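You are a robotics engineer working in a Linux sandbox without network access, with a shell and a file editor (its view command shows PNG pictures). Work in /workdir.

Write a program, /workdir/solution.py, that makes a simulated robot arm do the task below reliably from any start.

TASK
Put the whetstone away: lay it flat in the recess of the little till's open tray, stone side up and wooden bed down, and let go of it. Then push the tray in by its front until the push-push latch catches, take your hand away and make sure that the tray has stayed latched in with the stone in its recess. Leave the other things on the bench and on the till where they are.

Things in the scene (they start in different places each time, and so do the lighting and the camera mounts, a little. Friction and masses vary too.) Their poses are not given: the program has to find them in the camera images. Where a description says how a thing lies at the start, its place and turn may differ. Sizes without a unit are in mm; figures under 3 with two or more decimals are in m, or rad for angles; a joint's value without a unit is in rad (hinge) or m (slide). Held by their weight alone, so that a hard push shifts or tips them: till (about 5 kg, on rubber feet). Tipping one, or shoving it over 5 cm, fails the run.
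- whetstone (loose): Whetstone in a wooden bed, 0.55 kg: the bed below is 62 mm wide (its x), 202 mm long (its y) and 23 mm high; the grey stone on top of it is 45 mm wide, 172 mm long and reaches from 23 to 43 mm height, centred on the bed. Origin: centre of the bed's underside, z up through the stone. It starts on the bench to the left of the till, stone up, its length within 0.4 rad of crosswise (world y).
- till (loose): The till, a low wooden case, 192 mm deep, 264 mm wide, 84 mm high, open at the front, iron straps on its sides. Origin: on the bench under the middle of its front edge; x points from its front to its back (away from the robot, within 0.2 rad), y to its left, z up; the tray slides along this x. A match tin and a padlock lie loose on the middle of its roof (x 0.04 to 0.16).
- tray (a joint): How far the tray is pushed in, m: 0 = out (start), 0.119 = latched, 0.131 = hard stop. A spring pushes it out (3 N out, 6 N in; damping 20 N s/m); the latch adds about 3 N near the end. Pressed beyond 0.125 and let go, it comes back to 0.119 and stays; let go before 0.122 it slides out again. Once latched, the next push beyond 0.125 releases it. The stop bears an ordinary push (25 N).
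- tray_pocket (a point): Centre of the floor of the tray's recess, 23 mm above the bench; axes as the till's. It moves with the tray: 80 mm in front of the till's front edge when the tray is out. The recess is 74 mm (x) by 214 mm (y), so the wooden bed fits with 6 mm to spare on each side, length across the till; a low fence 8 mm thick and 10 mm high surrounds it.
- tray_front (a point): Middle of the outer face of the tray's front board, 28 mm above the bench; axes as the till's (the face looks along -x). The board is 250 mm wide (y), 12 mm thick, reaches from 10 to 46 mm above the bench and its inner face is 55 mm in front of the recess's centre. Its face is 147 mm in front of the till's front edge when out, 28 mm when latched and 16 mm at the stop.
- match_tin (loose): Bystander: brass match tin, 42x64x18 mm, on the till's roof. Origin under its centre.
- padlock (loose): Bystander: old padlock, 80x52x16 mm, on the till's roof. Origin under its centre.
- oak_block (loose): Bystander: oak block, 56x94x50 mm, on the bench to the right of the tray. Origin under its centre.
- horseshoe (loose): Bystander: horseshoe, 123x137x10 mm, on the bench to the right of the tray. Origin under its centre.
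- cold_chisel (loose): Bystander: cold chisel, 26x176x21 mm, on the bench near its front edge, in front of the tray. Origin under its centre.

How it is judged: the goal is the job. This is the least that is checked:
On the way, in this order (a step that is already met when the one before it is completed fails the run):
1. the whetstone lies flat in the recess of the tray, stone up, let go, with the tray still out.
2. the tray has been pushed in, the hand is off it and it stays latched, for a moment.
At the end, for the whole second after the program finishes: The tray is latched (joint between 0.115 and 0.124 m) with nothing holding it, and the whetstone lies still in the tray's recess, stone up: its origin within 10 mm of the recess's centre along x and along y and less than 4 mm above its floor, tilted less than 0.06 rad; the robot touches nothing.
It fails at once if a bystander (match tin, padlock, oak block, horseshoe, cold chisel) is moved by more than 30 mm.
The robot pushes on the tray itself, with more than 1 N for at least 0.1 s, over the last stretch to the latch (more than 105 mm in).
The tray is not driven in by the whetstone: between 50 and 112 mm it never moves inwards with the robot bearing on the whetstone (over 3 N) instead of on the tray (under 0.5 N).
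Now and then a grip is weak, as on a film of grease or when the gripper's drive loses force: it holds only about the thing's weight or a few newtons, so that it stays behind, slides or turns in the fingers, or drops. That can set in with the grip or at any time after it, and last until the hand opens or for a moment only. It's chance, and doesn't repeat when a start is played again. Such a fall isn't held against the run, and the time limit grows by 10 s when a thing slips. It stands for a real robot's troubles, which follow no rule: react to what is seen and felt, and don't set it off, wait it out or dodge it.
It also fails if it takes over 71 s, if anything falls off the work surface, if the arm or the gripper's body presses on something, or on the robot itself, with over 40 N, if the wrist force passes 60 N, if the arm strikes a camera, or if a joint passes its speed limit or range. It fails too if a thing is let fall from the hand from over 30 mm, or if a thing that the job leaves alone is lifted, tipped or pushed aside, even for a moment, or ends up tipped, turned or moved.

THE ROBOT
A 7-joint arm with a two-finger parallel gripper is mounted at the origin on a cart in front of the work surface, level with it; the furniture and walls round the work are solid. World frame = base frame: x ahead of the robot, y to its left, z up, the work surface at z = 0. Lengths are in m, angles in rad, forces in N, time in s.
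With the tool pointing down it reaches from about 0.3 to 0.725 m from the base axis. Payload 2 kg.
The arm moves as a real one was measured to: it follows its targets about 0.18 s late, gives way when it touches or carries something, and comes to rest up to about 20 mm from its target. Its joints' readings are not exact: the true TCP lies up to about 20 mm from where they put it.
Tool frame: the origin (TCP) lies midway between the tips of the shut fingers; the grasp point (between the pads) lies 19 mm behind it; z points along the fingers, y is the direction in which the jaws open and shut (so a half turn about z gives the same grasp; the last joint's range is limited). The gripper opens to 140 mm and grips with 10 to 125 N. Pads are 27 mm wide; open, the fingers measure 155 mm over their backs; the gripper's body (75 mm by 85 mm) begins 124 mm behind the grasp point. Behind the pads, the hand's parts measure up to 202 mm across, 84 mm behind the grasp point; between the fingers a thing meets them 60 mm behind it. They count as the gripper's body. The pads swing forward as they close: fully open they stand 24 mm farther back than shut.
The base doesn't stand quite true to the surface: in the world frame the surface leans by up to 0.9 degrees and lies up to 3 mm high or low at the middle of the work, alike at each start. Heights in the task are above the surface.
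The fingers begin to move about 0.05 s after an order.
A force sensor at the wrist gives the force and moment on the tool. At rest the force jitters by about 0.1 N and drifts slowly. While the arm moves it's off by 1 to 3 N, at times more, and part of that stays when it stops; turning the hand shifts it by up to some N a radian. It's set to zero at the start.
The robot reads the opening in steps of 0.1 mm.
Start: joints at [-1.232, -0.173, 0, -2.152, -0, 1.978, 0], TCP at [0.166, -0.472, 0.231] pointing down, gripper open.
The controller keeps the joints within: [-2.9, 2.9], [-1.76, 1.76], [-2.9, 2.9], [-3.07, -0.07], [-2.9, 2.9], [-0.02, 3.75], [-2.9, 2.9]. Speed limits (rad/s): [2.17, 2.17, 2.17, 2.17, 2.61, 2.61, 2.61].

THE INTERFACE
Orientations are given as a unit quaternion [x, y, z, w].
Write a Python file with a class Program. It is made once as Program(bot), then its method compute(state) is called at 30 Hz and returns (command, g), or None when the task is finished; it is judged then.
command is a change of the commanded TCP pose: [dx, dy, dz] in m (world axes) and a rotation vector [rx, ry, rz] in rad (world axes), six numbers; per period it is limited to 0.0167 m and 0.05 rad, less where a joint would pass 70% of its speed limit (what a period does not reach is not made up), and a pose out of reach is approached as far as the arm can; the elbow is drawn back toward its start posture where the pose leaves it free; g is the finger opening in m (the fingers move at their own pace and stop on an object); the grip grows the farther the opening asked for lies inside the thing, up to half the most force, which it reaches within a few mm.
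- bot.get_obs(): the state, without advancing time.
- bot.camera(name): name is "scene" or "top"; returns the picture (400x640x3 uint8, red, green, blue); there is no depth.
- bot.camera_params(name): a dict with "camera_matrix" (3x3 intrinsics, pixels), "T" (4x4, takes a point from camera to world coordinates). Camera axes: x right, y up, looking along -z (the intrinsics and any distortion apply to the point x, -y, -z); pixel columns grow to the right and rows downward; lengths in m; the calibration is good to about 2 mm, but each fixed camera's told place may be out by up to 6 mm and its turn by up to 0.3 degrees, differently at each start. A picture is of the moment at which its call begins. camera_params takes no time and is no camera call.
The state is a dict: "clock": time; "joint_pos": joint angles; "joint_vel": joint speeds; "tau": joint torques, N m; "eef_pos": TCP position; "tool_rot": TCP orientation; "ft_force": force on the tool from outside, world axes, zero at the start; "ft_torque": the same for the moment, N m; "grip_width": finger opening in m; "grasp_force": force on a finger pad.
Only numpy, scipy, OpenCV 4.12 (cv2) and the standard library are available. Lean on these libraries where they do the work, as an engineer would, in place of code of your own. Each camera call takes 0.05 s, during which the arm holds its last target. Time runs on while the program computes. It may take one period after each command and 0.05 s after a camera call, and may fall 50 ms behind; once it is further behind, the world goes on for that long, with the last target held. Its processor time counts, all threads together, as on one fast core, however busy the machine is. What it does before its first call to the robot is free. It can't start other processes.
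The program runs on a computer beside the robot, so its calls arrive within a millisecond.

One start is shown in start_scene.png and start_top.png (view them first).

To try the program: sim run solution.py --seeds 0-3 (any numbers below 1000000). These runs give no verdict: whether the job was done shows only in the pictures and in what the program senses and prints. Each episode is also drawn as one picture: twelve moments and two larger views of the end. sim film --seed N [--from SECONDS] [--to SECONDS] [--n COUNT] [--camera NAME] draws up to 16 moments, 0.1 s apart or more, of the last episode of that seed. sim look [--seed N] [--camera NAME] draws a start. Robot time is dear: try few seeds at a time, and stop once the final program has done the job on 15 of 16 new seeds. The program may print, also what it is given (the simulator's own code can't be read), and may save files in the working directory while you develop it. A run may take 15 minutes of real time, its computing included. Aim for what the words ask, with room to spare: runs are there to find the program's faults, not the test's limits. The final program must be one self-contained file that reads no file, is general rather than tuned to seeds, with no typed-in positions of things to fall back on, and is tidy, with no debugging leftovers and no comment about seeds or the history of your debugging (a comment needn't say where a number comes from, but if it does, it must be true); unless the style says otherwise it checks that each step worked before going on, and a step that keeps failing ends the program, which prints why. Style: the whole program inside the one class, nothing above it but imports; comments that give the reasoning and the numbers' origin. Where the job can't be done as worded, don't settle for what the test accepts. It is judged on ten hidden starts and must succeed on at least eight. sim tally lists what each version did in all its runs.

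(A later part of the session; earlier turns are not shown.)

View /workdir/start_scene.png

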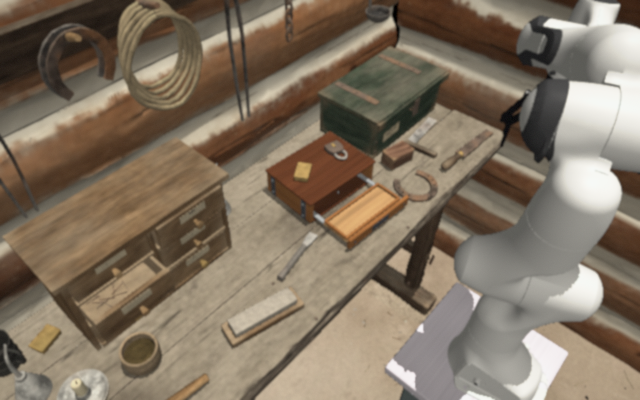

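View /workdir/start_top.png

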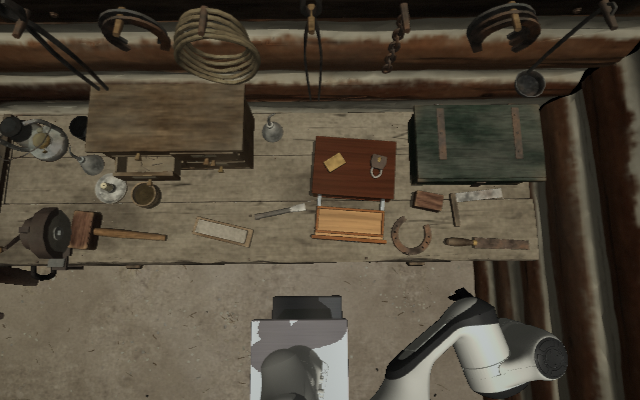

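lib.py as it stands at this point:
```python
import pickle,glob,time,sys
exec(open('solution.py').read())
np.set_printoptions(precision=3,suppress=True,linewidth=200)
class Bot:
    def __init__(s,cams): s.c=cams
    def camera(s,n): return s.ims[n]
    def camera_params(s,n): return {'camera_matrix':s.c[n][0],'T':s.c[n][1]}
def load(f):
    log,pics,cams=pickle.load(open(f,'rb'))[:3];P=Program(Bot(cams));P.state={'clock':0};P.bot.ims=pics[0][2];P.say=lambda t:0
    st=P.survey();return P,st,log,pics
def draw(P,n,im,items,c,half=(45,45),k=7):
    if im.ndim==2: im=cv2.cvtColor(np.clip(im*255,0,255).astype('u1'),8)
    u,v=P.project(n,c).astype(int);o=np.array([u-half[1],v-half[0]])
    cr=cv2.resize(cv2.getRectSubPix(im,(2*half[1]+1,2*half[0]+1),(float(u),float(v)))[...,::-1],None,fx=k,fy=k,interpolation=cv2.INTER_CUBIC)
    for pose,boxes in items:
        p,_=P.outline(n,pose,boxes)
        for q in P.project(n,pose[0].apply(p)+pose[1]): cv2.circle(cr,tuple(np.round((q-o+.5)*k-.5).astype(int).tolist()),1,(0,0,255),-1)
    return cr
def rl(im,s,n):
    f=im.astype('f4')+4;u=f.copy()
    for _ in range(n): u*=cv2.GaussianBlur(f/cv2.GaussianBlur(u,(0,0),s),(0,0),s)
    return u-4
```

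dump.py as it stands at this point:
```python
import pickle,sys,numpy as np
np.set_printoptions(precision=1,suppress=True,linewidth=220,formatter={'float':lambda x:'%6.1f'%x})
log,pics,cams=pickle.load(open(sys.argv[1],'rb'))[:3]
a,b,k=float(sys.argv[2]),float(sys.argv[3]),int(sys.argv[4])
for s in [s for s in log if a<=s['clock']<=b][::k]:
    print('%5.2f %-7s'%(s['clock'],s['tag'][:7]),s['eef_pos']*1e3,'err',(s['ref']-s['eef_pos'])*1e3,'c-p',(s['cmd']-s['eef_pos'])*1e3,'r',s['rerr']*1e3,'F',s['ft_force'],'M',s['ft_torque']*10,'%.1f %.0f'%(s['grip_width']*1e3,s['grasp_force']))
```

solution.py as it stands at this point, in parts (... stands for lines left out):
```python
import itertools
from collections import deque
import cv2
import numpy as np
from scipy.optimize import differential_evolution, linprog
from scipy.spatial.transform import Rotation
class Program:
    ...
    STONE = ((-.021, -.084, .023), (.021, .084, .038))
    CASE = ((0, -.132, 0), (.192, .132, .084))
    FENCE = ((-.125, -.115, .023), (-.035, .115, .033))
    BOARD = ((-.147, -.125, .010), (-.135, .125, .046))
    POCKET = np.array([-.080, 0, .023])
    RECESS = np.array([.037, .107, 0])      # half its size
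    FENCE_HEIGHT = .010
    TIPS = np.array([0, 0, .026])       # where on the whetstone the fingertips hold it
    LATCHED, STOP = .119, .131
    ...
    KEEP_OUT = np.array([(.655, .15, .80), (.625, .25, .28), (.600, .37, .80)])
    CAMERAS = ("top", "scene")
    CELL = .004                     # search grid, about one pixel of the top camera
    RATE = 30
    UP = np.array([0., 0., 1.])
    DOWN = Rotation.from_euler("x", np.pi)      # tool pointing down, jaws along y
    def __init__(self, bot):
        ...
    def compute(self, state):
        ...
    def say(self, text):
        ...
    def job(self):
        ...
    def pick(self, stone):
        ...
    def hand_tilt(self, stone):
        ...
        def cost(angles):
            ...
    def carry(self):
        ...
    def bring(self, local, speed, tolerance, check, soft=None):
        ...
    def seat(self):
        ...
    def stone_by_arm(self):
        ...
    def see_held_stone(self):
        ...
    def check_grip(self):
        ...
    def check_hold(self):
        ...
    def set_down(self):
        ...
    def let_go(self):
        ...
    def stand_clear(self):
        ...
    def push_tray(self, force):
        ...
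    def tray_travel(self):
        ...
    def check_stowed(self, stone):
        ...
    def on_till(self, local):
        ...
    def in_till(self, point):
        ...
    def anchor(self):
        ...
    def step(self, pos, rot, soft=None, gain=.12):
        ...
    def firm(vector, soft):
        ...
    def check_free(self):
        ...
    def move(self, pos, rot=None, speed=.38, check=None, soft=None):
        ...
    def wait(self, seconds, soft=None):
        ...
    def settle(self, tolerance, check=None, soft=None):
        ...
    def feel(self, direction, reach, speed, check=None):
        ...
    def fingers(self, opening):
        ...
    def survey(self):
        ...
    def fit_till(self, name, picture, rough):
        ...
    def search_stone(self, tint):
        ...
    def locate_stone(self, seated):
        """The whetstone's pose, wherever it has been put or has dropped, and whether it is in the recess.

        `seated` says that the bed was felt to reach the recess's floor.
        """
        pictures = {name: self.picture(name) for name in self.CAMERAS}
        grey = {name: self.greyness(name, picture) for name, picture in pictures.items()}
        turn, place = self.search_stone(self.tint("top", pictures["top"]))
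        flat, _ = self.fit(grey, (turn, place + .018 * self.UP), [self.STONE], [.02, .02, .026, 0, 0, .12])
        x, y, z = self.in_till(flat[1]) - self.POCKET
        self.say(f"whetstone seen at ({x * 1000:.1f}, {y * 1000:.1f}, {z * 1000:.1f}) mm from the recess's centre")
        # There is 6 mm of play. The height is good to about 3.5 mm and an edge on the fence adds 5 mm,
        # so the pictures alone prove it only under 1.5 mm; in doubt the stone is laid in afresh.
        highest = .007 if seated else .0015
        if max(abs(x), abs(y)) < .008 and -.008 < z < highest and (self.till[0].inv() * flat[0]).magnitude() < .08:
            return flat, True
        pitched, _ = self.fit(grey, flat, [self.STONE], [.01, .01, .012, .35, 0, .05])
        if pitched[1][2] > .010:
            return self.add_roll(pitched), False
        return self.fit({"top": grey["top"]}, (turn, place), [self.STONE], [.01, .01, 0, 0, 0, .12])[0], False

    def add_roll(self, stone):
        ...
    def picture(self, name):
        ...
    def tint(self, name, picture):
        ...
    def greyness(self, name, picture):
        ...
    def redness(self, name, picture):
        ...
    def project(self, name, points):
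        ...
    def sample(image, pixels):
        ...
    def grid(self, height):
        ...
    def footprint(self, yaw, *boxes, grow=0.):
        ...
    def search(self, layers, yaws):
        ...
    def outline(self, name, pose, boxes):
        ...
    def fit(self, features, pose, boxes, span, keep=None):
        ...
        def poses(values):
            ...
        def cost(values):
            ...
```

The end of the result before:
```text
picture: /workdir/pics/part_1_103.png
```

```bash
cd /workdir && cat > v18.py <<'E'
from lib import *
P,st,log,pics=load('logs/r_652_158.pkl')
rows=[]
for tag,s,ims in [p for p in pics if len(p[2])==2]:
    c=P.on_till(P.POCKET+[0,0,.02])
    rows.append(np.hstack([draw(P,n,ims[n],[],c,half=(30,42),k=6) for n in('top','scene')]));print(tag)
cv2.imwrite('a.png',np.vstack(rows))
E
python3 v18.py; python3 dump.py logs/r_652_158.pkl 46 57 8 | cut -c1-42,100-220
```

View /workdir/a.png

```text
0.0
21.4
42.2
58.5
46.00 pic.fee [ 577.6 -160.1   79.9] err [1   -0.3    1.1] F [  -0.2   -0.0   -0.5] M [   0.8    2.7   -0.0] 25.0 0
46.27 pic.mov [ 578.4 -160.1   76.2] err [6    0.0    0.6] F [  -3.3    0.6    6.6] M [   3.7   11.3    0.2] 25.0 4
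46.53 pic.wai [ 579.7 -160.7   78.2] err [3    3.3    0.8] F [   0.3   -0.1   -0.9] M [   0.9    2.8    0.0] 25.0 0
46.80 pic.mov [ 582.2 -162.7   84.6] err [5   13.2    2.3] F [   0.6    0.0   -0.3] M [   0.8    2.5    0.0] 43.2 0
47.07 pic.mov [ 580.0 -161.9   83.9] err [0    6.6    1.6] F [   0.1    0.2   -0.3] M [   0.9    2.7    0.1] 80.0 0
47.33 pic.mov [ 576.2 -160.3   77.3] err [7   -4.9    0.7] F [   0.3    0.1    0.1] M [   0.9    2.5    0.0] 80.0 0
47.60 pic.set [ 578.1 -159.9   60.0] err [1   -6.8    0.4] F [  -0.4   -0.0   -0.8] M [   0.9    2.3    0.0] 80.0 0
47.87 pic.set [ 579.3 -160.7   56.9] err [7   -5.0    1.3] F [   0.1    0.0    0.0] M [   0.8    2.7   -0.0] 80.0 0
48.13 pic.fin [ 581.0 -160.7   58.2] err [8   -1.9    3.1] F [   0.3   -0.0   -0.1] M [   0.7    2.5    0.1] 80.0 0
48.40 pic.fin [ 581.1 -160.4   58.2] err [2   -1.6    3.8] F [   0.1   -0.1   -0.3] M [   0.7    2.6    0.0] 60.7 0
48.67 pic.fin [ 582.3 -160.6   59.4] err [0    1.7    4.3] F [  -0.7    0.2   -0.4] M [   1.7    5.1    0.0] 42.5 62
48.93 pic.mov [ 582.3 -160.6   59.4] err [0    0.0    0.0] F [  -0.5    0.0   -0.3] M [   1.5    4.9    0.0] 42.5 62
49.20 pic.mov [ 582.5 -160.7   59.8] err [4    0.6    0.1] F [  -0.3    0.1   -5.2] M [   1.6    5.7   -0.1] 42.5 61
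49.47 pic.set [ 584.2 -161.8   74.9] err [7    2.7    0.0] F [   0.1   -0.3   -5.4] M [   1.9    5.0    0.0] 42.5 61
49.73 pic.set [ 584.4 -161.6   96.8] err [3    7.6   -0.7] F [  -0.2   -0.2   -3.9] M [   1.8    4.8    0.0] 42.5 61
50.00 car.mov [ 579.4 -159.5   88.7] err [6   13.9    0.9] F [   0.4    0.2   -5.6] M [   2.0    5.5    0.0] 42.5 61
50.27 car.set [ 571.7 -154.5   86.8] err [8  103.6    7.8] F [  -1.9   -0.2   -5.6] M [   1.3    5.0   -0.0] 42.5 61
50.53 car.set [ 581.3 -153.3   94.7] err [5   22.3   -5.5] F [   0.4    0.7   -3.8] M [   0.6   -2.7    0.0] 42.5 61
50.85 car.mov [ 580.1 -159.5   80.3] err [8  -19.8    1.6] F [  -0.9    0.1   -5.5] M [   0.5   -0.0   -0.1] 42.5 61
51.12 car.set [ 590.3 -159.9   89.0] err [5   -1.1   -2.1] F [   0.8   -0.5   -4.9] M [   0.7   -1.9    0.0] 42.5 61
51.38 sea.fee [ 600.0 -157.3   89.7] err [3    6.7   -1.9] F [   0.4    0.2   -4.5] M [   1.4   -2.4    0.1] 42.5 61
51.65 sea.fee [ 596.4 -158.1   80.0] err [0   -8.0    0.9] F [   0.3    0.3   -5.1] M [   1.0   -1.2    0.1] 42.5 61
51.92 sea.fee [ 595.1 -158.6   76.5] err [8  -12.5    2.1] F [  -0.8    0.5   -4.5] M [   0.5   -0.9   -0.2] 42.5 61
52.18 sea.fee [ 597.7 -159.2   73.7] err [4   -0.2    2.0] F [  -0.3    0.2   -1.3] M [  -0.3   -1.6   -0.1] 42.5 61
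52.45 sea.mov [ 597.7 -159.0   73.2] err [4    0.3   -0.5] F [  -0.5    0.3    0.7] M [  -1.3   -0.2   -0.3] 42.5 61
52.77 sea.mov [ 597.8 -159.0   73.2] err [6    0.4   -0.1] F [  -0.3    0.2    0.1] M [  -1.5   -0.3   -0.2] 42.5 61
53.03 sea.mov [ 597.1 -159.0   73.2] err [1    5.0    1.2] F [   2.6   -0.4   -0.8] M [  -2.3   -9.3    1.4] 42.5 61
53.30 sea.set [ 580.1 -157.9   71.7] err [2   -3.4    5.7] F [  -0.6    0.3   -4.2] M [   0.8   -0.9   -0.0] 42.5 61
53.57 sea.set [ 571.1 -156.5   65.8] err [9   -6.3    7.1] F [  -0.4    0.4   -4.4] M [   0.6   -1.0   -0.1] 42.5 61
53.88 sea.mov [ 574.2 -157.3   66.6] err [2    2.5    7.1] F [   0.2    0.2   -5.2] M [   1.2   -1.6    0.0] 42.5 61
54.15 sea.set [ 574.2 -157.2   66.6] err [2    2.5    6.9] F [   0.2    0.2   -5.2] M [   1.2   -1.5   -0.0] 42.5 61
54.42 sea.set [ 574.5 -156.2   66.6] err [2    2.5    3.2] F [  -0.3   -0.2   -5.1] M [   1.2   -1.4    0.0] 42.5 61
54.68 sea.fee [ 574.6 -155.8   66.6] err [2    2.5    0.4] F [  -0.3   -0.1   -5.0] M [   1.2   -1.2    0.0] 42.5 61
54.95 sea.fee [ 574.1 -155.6   65.4] err [7    0.6   -0.8] F [   0.2    0.0   -4.4] M [   0.7   -2.1    0.3] 42.5 61
55.22 sea.fee [ 573.6 -155.4   64.3] err [2   -1.3   -2.7] F [   1.2    0.3   -2.7] M [  -0.3   -3.9    0.9] 42.5 61
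55.48 sea.wai [ 573.6 -155.3   63.7] err [1   -1.5   -3.0] F [   0.4    0.4   -0.2] M [  -0.5   -1.0    0.5] 42.5 62
55.75 let.fin [ 573.7 -155.3   63.7] err [9   -1.4   -2.8] F [   0.2   -0.2   -0.3] M [  -2.4   -0.3    0.6] 42.5 62
56.02 let.fin [ 573.6 -154.4   62.1] err [5   -2.0   -0.0] F [  -0.1   -0.0   -0.2] M [   0.5   -0.8    0.1] 63.1 0
56.28 let.mov [ 573.7 -154.3   62.2] err [0    0.0    0.0] F [   0.1   -0.1   -0.4] M [   0.5   -0.9    0.0] 70.0 0
56.55 let.mov [ 576.4 -155.0   64.4] err [3    5.0    0.0] F [  -0.0    0.3   -0.4] M [   0.8   -0.1   -0.1] 70.0 0
56.82 let.mov [ 581.6 -156.5   97.7] err [3    7.3    0.1] F [   0.7   -0.8   -1.8] M [   0.5   -1.0    0.1] 70.0 0
```

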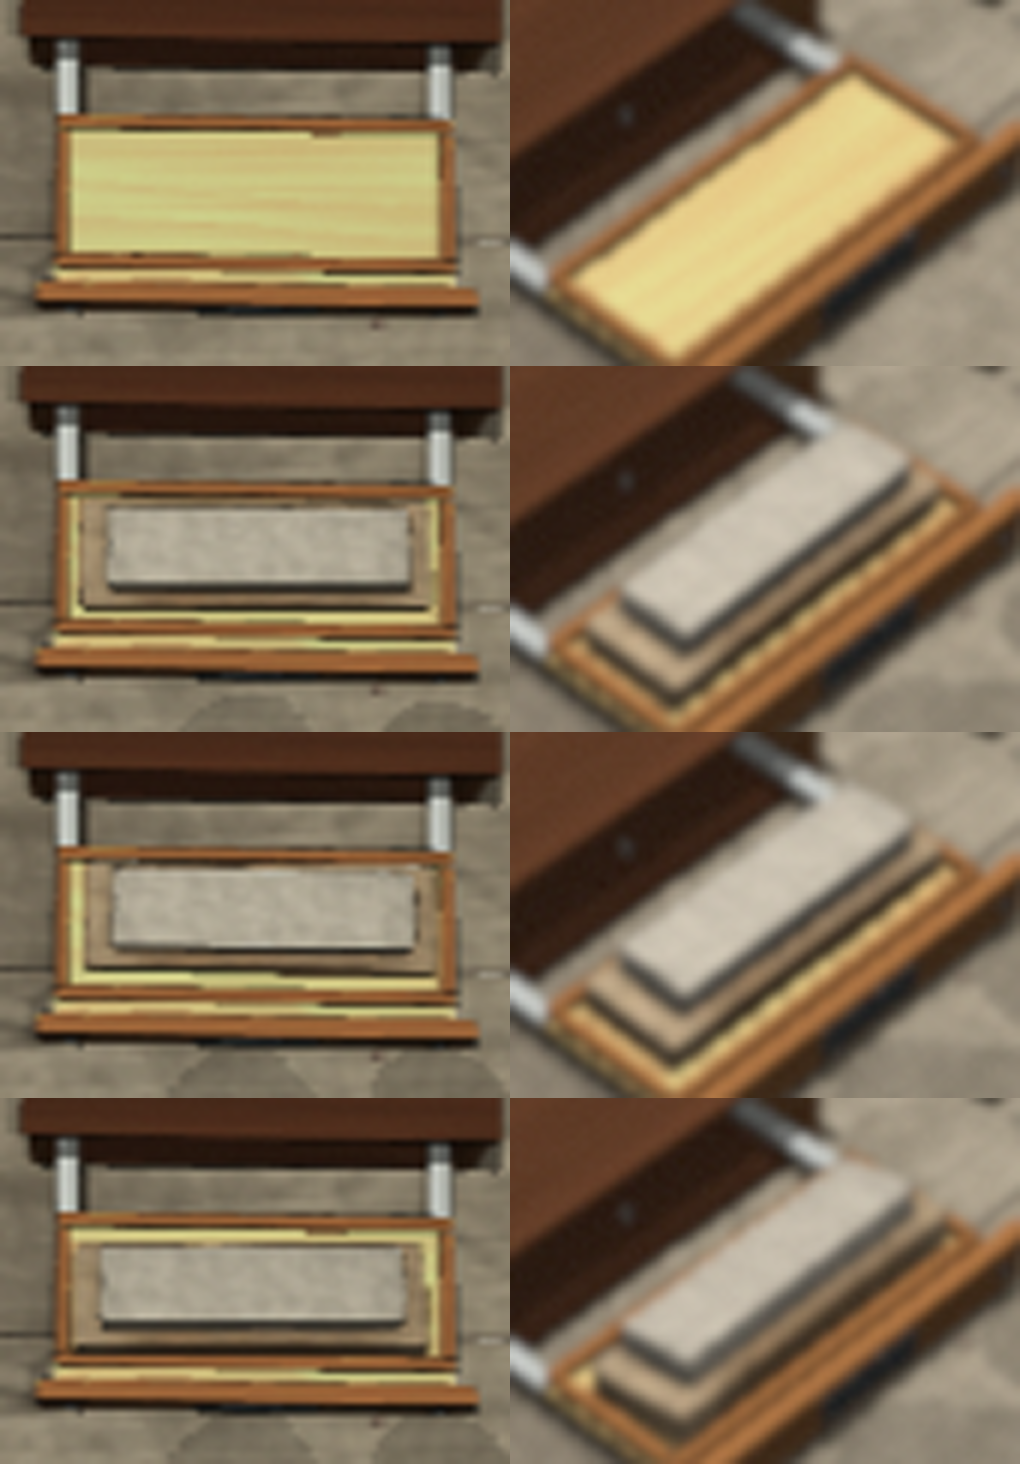

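```bash
cd /workdir && cat > v19.py <<'E'
from lib import *
R=[]
for f in sorted(glob.glob('logs/r_*')):
    P,st,log,pics=load(f);two=[p for p in pics if len(p[2])==2]
    def z(ims,pose):
        P.bot.ims=ims;G={n:P.greyness(n,P.picture(n)) for n in ims}
        return P.fit(G,pose,[P.STONE],[.015,.015,.015,0,0,.08])[0][1][2]
    z0=z(two[0][2],st)
    ims=two[1][2] if '652_158' in f else two[-2][2]
    z1=z(ims,(P.till[0],P.on_till(P.POCKET)))-.023
    # alignment alternatives
    P.bot.ims=two[0][2];o=[]
    for boxes,feat in (([P.CASE],'r'),([P.FENCE,P.BOARD],'r'),([P.BOARD],'r')):
        F={n:P.redness(n,P.picture(n)) for n in P.CAMERAS}
        o.append(P.fit(F,P.till,boxes,[.01,.01,.012,0,0,.02])[0][1][2])
    br=[two[0][2][n].mean() for n in P.CAMERAS]
    R.append(np.r_[np.array([z1,z0,*o])*1e3,br[0],P.bench_ratio['top']*100,P.bench_ratio['scene']*100]);print(f,R[-1].round(1))
R=np.array(R);print(R.mean(0),R.std(0));print(np.corrcoef(R.T)[0])
E
python3 v19.py
```

```text
logs/r_522_187.pkl [ 2.2  3.7  4.4 -1.5 -3.9 70.9 76.2 80.5]
logs/r_551_141.pkl [ 0.4  5.3  5.2 -0.9 11.9 71.6 77.6 80.6]
logs/r_553_115.pkl [ 1.   6.   2.  -1.3 -1.  69.4 70.5 73. ]
logs/r_562_141.pkl [ 1.3  7.  -0.9 -2.  -3.7 77.5 73.4 75.7]
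logs/r_588_132.pkl [-1.5  0.3 -3.5 -1.3  4.9 74.  80.4 82.7]
logs/r_588_147.pkl [ 2.   1.4  4.6 -0.8 -0.7 70.1 78.7 83. ]
logs/r_611_215.pkl [ 0.3  3.4  7.  -0.3 12.  73.4 78.9 81.3]
logs/r_617_162.pkl [ 2.4  1.3  0.4 -0.9  6.7 75.5 74.5 78.8]
logs/r_625_083.pkl [ 0.8 -2.1  3.2 -1.1  3.1 82.8 74.6 76.4]
logs/r_632_126.pkl [ 2.1  4.5  0.  -2.4  4.6 75.6 76.3 80.5]
logs/r_636_171.pkl [ 1.   5.9  5.4  0.4 11.8 76.8 76.7 80.1]
logs/r_652_158.pkl [ 3.8  4.6  5.9 -1.3  6.  77.5 78.5 81.7]
[ 1.329  3.443  2.804 -1.114  4.306 74.584 76.358 79.52 ] [1.284 2.588 3.069 0.707 5.535 3.683 2.629 2.893]
[ 1.     0.217  0.346 -0.226 -0.231  0.09  -0.187  0.012]
```

```bash
cd /workdir && python3 - <<'E'
s=open('solution.py').read()
def rep(a,b):
    global s
    assert s.count(a)==1,a; s=s.replace(a,b)
rep('''        # There is 6 mm of play. The height is good to about 3.5 mm and an edge on the fence adds 5 mm,
        # so the pictures alone prove it only under 1.5 mm; in doubt the stone is laid in afresh.
        highest = .007 if seated else .0015
''','''        # There is 6 mm of play. On the floor it measures 1 mm high, give or take 2, and 5 mm more with
        # an edge on the fence. The limit lies between the two, and higher if the floor has been felt.
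        highest = .006 if seated else .0043
''')
open('solution.py','w').write(s)
E
awk 'length>120' solution.py; sim run solution.py --seeds 200-203
```

```text
seed 200: ran (31.42 s, 0.39 s of it while the program computed)
  peaks (forces smoothed over 0.04 s; joint_speed as a share of its limit): {'wrist_N': 20.83, 'joint_speed': 0.64}
  printed:
      0.0 s  till at [ 0.557 -0.131], whetstone at [0.475 0.314]
     16.8 s  the bed rests 10.6 mm below the fence's top
     19.8 s  whetstone seen at (-1.3, 1.7, 1.2) mm from the recess's centre
     26.4 s  pushed 179 mm, ending at 17 N
     30.0 s  the tray is 121 mm in
     30.0 s  done: the tray has stayed latched with the whetstone in it
seed 201: ran (43.89 s, 0.56 s of it while the program computed)
  peaks (forces smoothed over 0.04 s; joint_speed as a share of its limit): {'wrist_N': 20.94, 'joint_speed': 0.62}
  printed:
      0.0 s  till at [ 0.593 -0.109], whetstone at [0.556 0.232]
      9.4 s  the whetstone has slipped out of the fingers
     13.7 s  whetstone seen at (-0.2, 346.8, -22.4) mm from the recess's centre
     29.1 s  the bed rests 10.9 mm below the fence's top
     32.2 s  whetstone seen at (-0.5, 1.8, 1.2) mm from the recess's centre
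     38.8 s  pushed 176 mm, ending at 17 N
     42.4 s  the tray is 121 mm in
     42.4 s  done: the tray has stayed latched with the whetstone in it
seed 202: ran (30.63 s, 0.43 s of it while the program computed)
  peaks (forces smoothed over 0.04 s; joint_speed as a share of its limit): {'wrist_N': 21.62, 'joint_speed': 0.64}
  printed:
      0.0 s  till at [ 0.613 -0.191], whetstone at [0.525 0.279]
     16.9 s  the bed rests 11.0 mm below the fence's top
     19.8 s  whetstone seen at (-2.4, 4.8, 2.2) mm from the recess's centre
     26.0 s  pushed 168 mm, ending at 17 N
     29.2 s  the tray is 121 mm in
     29.2 s  done: the tray has stayed latched with the whetstone in it
seed 203: ran (31.82 s, 0.46 s of it while the program computed)
  peaks (forces smoothed over 0.04 s; joint_speed as a share of its limit): {'wrist_N': 20.59, 'joint_speed': 0.68}
  printed:
      0.0 s  till at [ 0.59  -0.168], whetstone at [0.45  0.145]
     17.4 s  the bed rests 11.0 mm below the fence's top
     20.4 s  whetstone seen at (0.2, -0.0, 1.2) mm from the recess's centre
     26.9 s  pushed 178 mm, ending at 17 N
     30.4 s  the tray is 121 mm in
     30.4 s  done: the tray has stayed latched with the whetstone in it
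seed 200 drawn, picture: /workdir/pics/film_38_200.png
seed 201 drawn, picture: /workdir/pics/film_38_201.png
seed 202 drawn, picture: /workdir/pics/film_38_202.png
seed 203 drawn, picture: /workdir/pics/film_38_203.png
4 run
```

View /workdir/pics/film_38_201.png

```bash
cd /workdir && sim run solution.py --seeds 204-207
```

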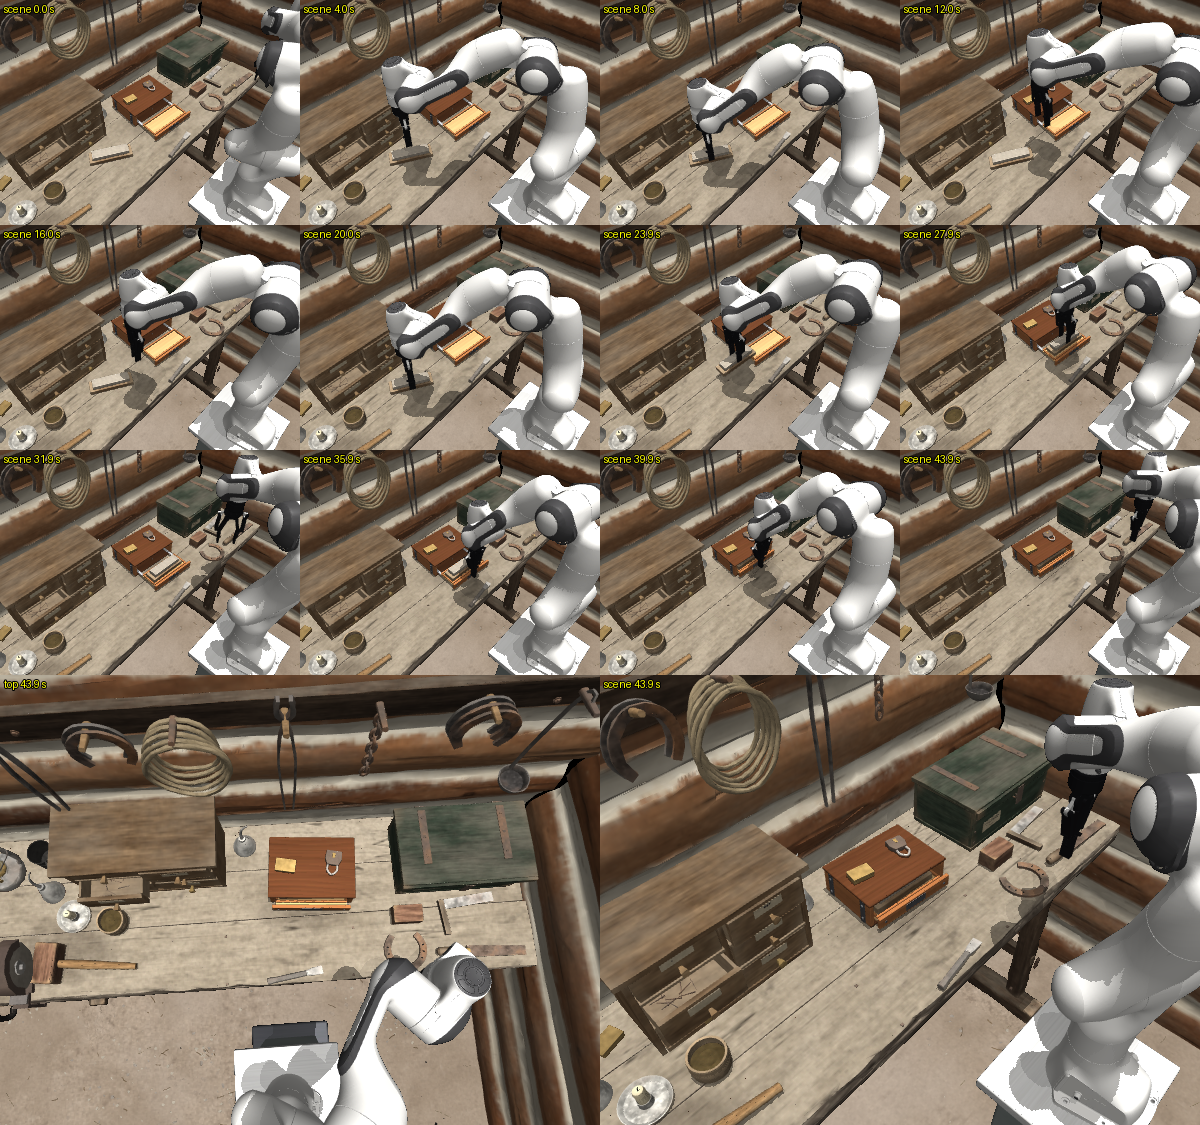

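```text
seed 204: ran (31.13 s, 0.37 s of it while the program computed)
  peaks (forces smoothed over 0.04 s; joint_speed as a share of its limit): {'wrist_N': 21.29, 'joint_speed': 0.66}
  printed:
      0.0 s  till at [ 0.582 -0.141], whetstone at [0.464 0.224]
     17.0 s  the bed rests 10.9 mm below the fence's top
     20.0 s  whetstone seen at (-0.3, 1.9, -0.1) mm from the recess's centre
     26.3 s  pushed 170 mm, ending at 17 N
     29.7 s  the tray is 120 mm in
     29.7 s  done: the tray has stayed latched with the whetstone in it
seed 205: ran (31.77 s, 0.37 s of it while the program computed)
  peaks (forces smoothed over 0.04 s; joint_speed as a share of its limit): {'wrist_N': 20.48, 'joint_speed': 0.68}
  printed:
      0.0 s  till at [ 0.6   -0.183], whetstone at [0.489 0.228]
     17.6 s  the bed rests 10.8 mm below the fence's top
     20.5 s  whetstone seen at (1.5, -1.9, -0.4) mm from the recess's centre
     26.9 s  pushed 176 mm, ending at 17 N
     30.3 s  the tray is 120 mm in
     30.3 s  done: the tray has stayed latched with the whetstone in it
seed 206: ran (31.29 s, 0.36 s of it while the program computed)
  peaks (forces smoothed over 0.04 s; joint_speed as a share of its limit): {'wrist_N': 20.68, 'joint_speed': 0.64}
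  printed:
      0.0 s  till at [ 0.546 -0.21 ], whetstone at [0.444 0.308]
     17.5 s  the bed rests 10.6 mm below the fence's top
     20.4 s  whetstone seen at (-1.7, 1.0, 0.3) mm from the recess's centre
     26.7 s  pushed 176 mm, ending at 17 N
     29.8 s  the tray is 122 mm in
     29.8 s  done: the tray has stayed latched with the whetstone in it
seed 207: ran (31.11 s, 0.38 s of it while the program computed)
  peaks (forces smoothed over 0.04 s; joint_speed as a share of its limit): {'wrist_N': 22.54, 'joint_speed': 0.55}
  printed:
      0.0 s  till at [ 0.641 -0.168], whetstone at [0.49  0.222]
     16.7 s  the bed rests 11.5 mm below the fence's top
     19.8 s  whetstone seen at (-1.8, 1.0, 3.5) mm from the recess's centre
     26.3 s  pushed 176 mm, ending at 17 N
     29.7 s  the tray is 121 mm in
     29.7 s  done: the tray has stayed latched with the whetstone in it
seed 204 drawn, picture: /workdir/pics/film_42_204.png
seed 205 drawn, picture: /workdir/pics/film_42_205.png
seed 206 drawn, picture: /workdir/pics/film_42_206.png
seed 207 drawn, picture: /workdir/pics/film_42_207.png
4 run
```

```bash
cd /workdir && sim run solution.py --seeds 208-211
```

```text
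seed 208: ran (30.7 s, 0.43 s of it while the program computed)
  peaks (forces smoothed over 0.04 s; joint_speed as a share of its limit): {'wrist_N': 21.57, 'joint_speed': 0.69}
  printed:
      0.0 s  till at [ 0.569 -0.194], whetstone at [0.458 0.181]
     16.8 s  the bed rests 11.0 mm below the fence's top
     19.6 s  whetstone seen at (0.3, 1.4, 2.2) mm from the recess's centre
     26.1 s  pushed 174 mm, ending at 17 N
     29.2 s  the tray is 120 mm in
     29.2 s  done: the tray has stayed latched with the whetstone in it
seed 209: ran (31.52 s, 0.45 s of it while the program computed)
  peaks (forces smoothed over 0.04 s; joint_speed as a share of its limit): {'wrist_N': 20.16, 'joint_speed': 0.67}
  printed:
      0.0 s  till at [ 0.57  -0.174], whetstone at [0.477 0.349]
     17.2 s  the bed rests 11.3 mm below the fence's top
     20.2 s  whetstone seen at (-0.0, -0.6, -1.5) mm from the recess's centre
     26.7 s  pushed 177 mm, ending at 17 N
     30.1 s  the tray is 120 mm in
     30.1 s  done: the tray has stayed latched with the whetstone in it
seed 210: ran (44.38 s, 0.65 s of it while the program computed)
  peaks (forces smoothed over 0.04 s; joint_speed as a share of its limit): {'wrist_N': 22.11, 'joint_speed': 0.57}
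  printed:
      0.0 s  till at [ 0.632 -0.15 ], whetstone at [0.417 0.228]
      9.7 s  the whetstone has slipped out of the fingers
     13.9 s  whetstone seen at (-126.4, 386.5, -21.7) mm from the recess's centre
     29.9 s  the bed rests 11.0 mm below the fence's top
     33.0 s  whetstone seen at (-1.9, 2.1, 1.4) mm from the recess's centre
     39.5 s  pushed 175 mm, ending at 17 N
     42.9 s  the tray is 121 mm in
     42.9 s  done: the tray has stayed latched with the whetstone in it
seed 211: ran (31.25 s, 0.48 s of it while the program computed)
  peaks (forces smoothed over 0.04 s; joint_speed as a share of its limit): {'wrist_N': 21.51, 'joint_speed': 0.65}
  printed:
      0.0 s  till at [ 0.57  -0.178], whetstone at [0.525 0.305]
     17.3 s  the bed rests 10.9 mm below the fence's top
     20.1 s  whetstone seen at (0.2, -0.6, 1.7) mm from the recess's centre
     26.7 s  pushed 175 mm, ending at 17 N
     29.8 s  the tray is 120 mm in
     29.8 s  done: the tray has stayed latched with the whetstone in it
seed 208 drawn, picture: /workdir/pics/film_46_208.png
seed 209 drawn, picture: /workdir/pics/film_46_209.png
seed 210 drawn, picture: /workdir/pics/film_46_210.png
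seed 211 drawn, picture: /workdir/pics/film_46_211.png
4 run
```

```bash
cd /workdir && sim run solution.py --seeds 212-215; sim tally | tail -5
```

```text
seed 212: ran (31.0 s, 0.43 s of it while the program computed)
  peaks (forces smoothed over 0.04 s; joint_speed as a share of its limit): {'wrist_N': 22.04, 'joint_speed': 0.56}
  printed:
      0.0 s  till at [ 0.642 -0.143], whetstone at [0.412 0.194]
     16.6 s  the bed rests 10.9 mm below the fence's top
     19.7 s  whetstone seen at (-1.3, 2.1, 2.0) mm from the recess's centre
     26.1 s  pushed 172 mm, ending at 17 N
     29.6 s  the tray is 123 mm in
     29.6 s  done: the tray has stayed latched with the whetstone in it
seed 213: ran (32.18 s, 0.42 s of it while the program computed)
  peaks (forces smoothed over 0.04 s; joint_speed as a share of its limit): {'wrist_N': 21.74, 'joint_speed': 0.64}
  printed:
      0.0 s  till at [ 0.613 -0.195], whetstone at [0.503 0.275]
     18.0 s  the bed rests 10.4 mm below the fence's top
     21.0 s  whetstone seen at (0.6, -1.9, 0.5) mm from the recess's centre
     27.4 s  pushed 176 mm, ending at 17 N
     30.7 s  the tray is 121 mm in
     30.7 s  done: the tray has stayed latched with the whetstone in it
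seed 214: ran (31.13 s, 0.5 s of it while the program computed)
  peaks (forces smoothed over 0.04 s; joint_speed as a share of its limit): {'wrist_N': 21.66, 'joint_speed': 0.56}
  printed:
      0.0 s  till at [ 0.573 -0.196], whetstone at [0.56  0.216]
     17.3 s  the bed rests 10.4 mm below the fence's top
     20.1 s  whetstone seen at (-1.7, 1.1, 3.3) mm from the recess's centre
     26.6 s  pushed 174 mm, ending at 17 N
     29.7 s  the tray is 122 mm in
     29.7 s  done: the tray has stayed latched with the whetstone in it
seed 215: ran (31.23 s, 0.43 s of it while the program computed)
  peaks (forces smoothed over 0.04 s; joint_speed as a share of its limit): {'wrist_N': 21.84, 'joint_speed': 0.58}
  printed:
      0.0 s  till at [ 0.558 -0.194], whetstone at [0.544 0.218]
     17.0 s  the bed rests 10.5 mm below the fence's top
     19.9 s  whetstone seen at (2.7, -1.3, -2.9) mm from the recess's centre
     26.5 s  pushed 176 mm, ending at 17 N
     29.8 s  the tray is 120 mm in
     29.8 s  done: the tray has stayed latched with the whetstone in it
seed 212 drawn, picture: /workdir/pics/film_50_212.png
seed 213 drawn, picture: /workdir/pics/film_50_213.png
seed 214 drawn, picture: /workdir/pics/film_50_214.png
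seed 215 drawn, picture: /workdir/pics/film_50_215.png
4 run
version 12, dev.py: 2 runs, on seeds 37,42; peak wrist force 21 N, highest fall 0 mm, largest shift of a thing to be left alone 0 mm
version 13, dev.py: 1 runs, on seeds 28; peak wrist force 24 N, highest fall 0 mm, largest shift of a thing to be left alone 0 mm
version 14, solution.py: 4 runs, on seeds 100-103; peak wrist force 22 N, highest fall 0 mm, largest shift of a thing to be left alone 0 mm
version 15, dev.py: 2 runs, on seeds 101,103; peak wrist force 22 N, highest fall 1 mm, largest shift of a thing to be left alone 0 mm
version 16, solution.py as it stands: 16 runs, on seeds 200-215; peak wrist force 22 N, highest fall 0 mm, largest shift of a thing to be left alone 0 mm
```

```bash
cd /workdir && python3 - <<'E'
import cv2,glob,numpy as np
T=[]
for s in range(200,216):
    im=cv2.imread(sorted(glob.glob(f'pics/film_*_{s}.png'))[-1])
    k=8 if s in(201,210) else 7
    t=im[k//4*225:k//4*225+225,k%4*300:k%4*300+300][55:150,100:215]
    e=im[790:980,790:1020]
    t=np.hstack([cv2.resize(t,(230,190),interpolation=cv2.INTER_CUBIC),e]);cv2.putText(t,str(s),(4,18),0,.6,(0,255,255),2);T.append(t)
cv2.imwrite('a.png',np.vstack([np.hstack(T[i:i+4]) for i in range(0,16,4)]))
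E
```

View /workdir/a.png

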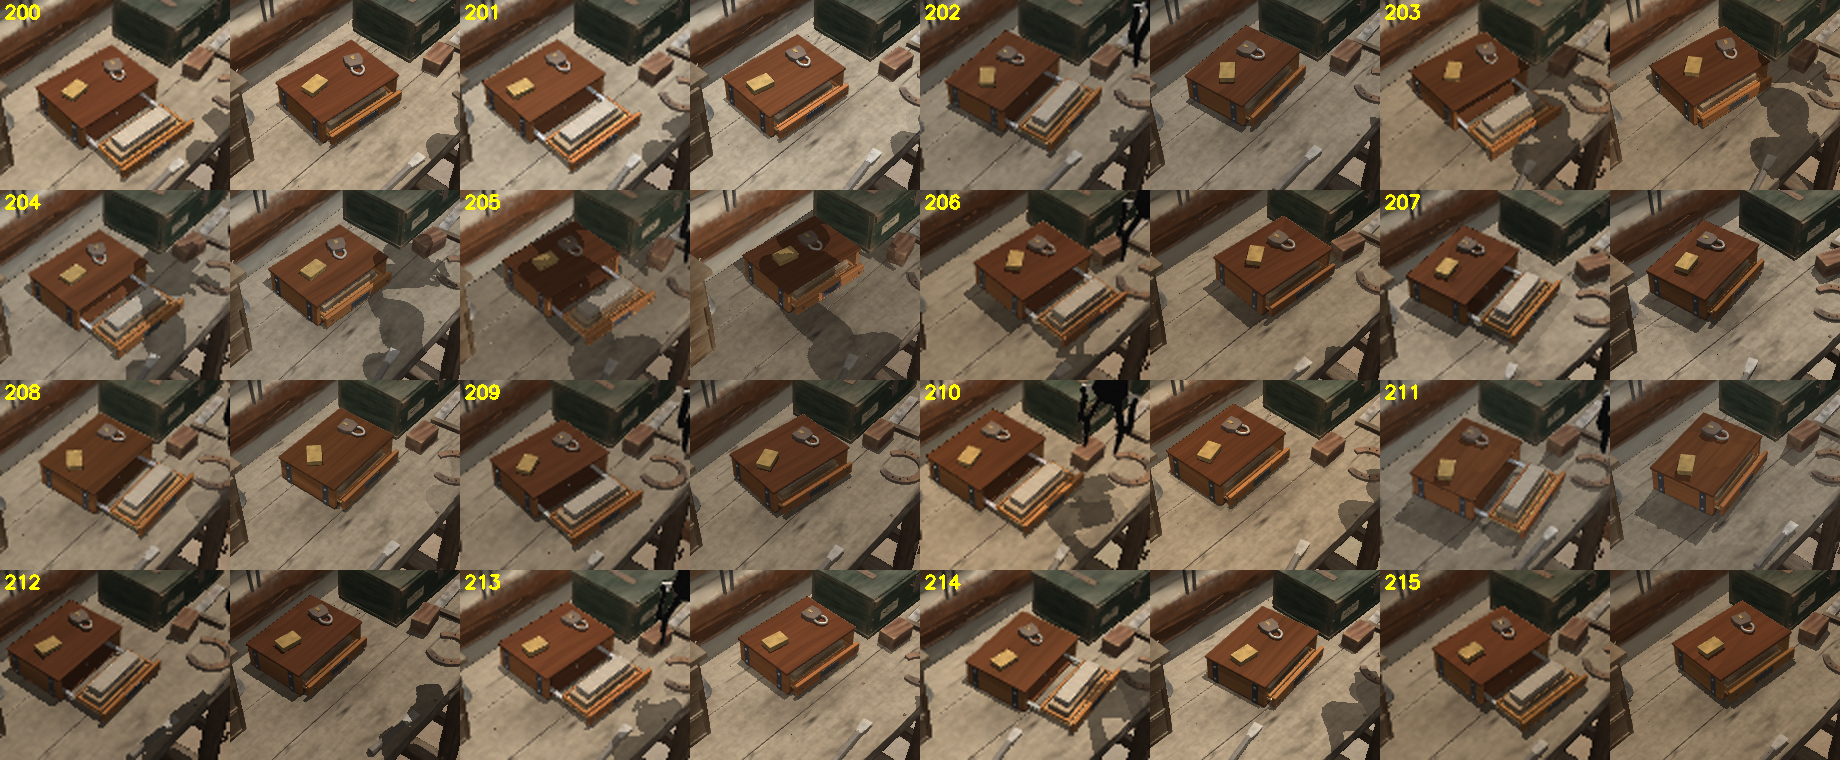

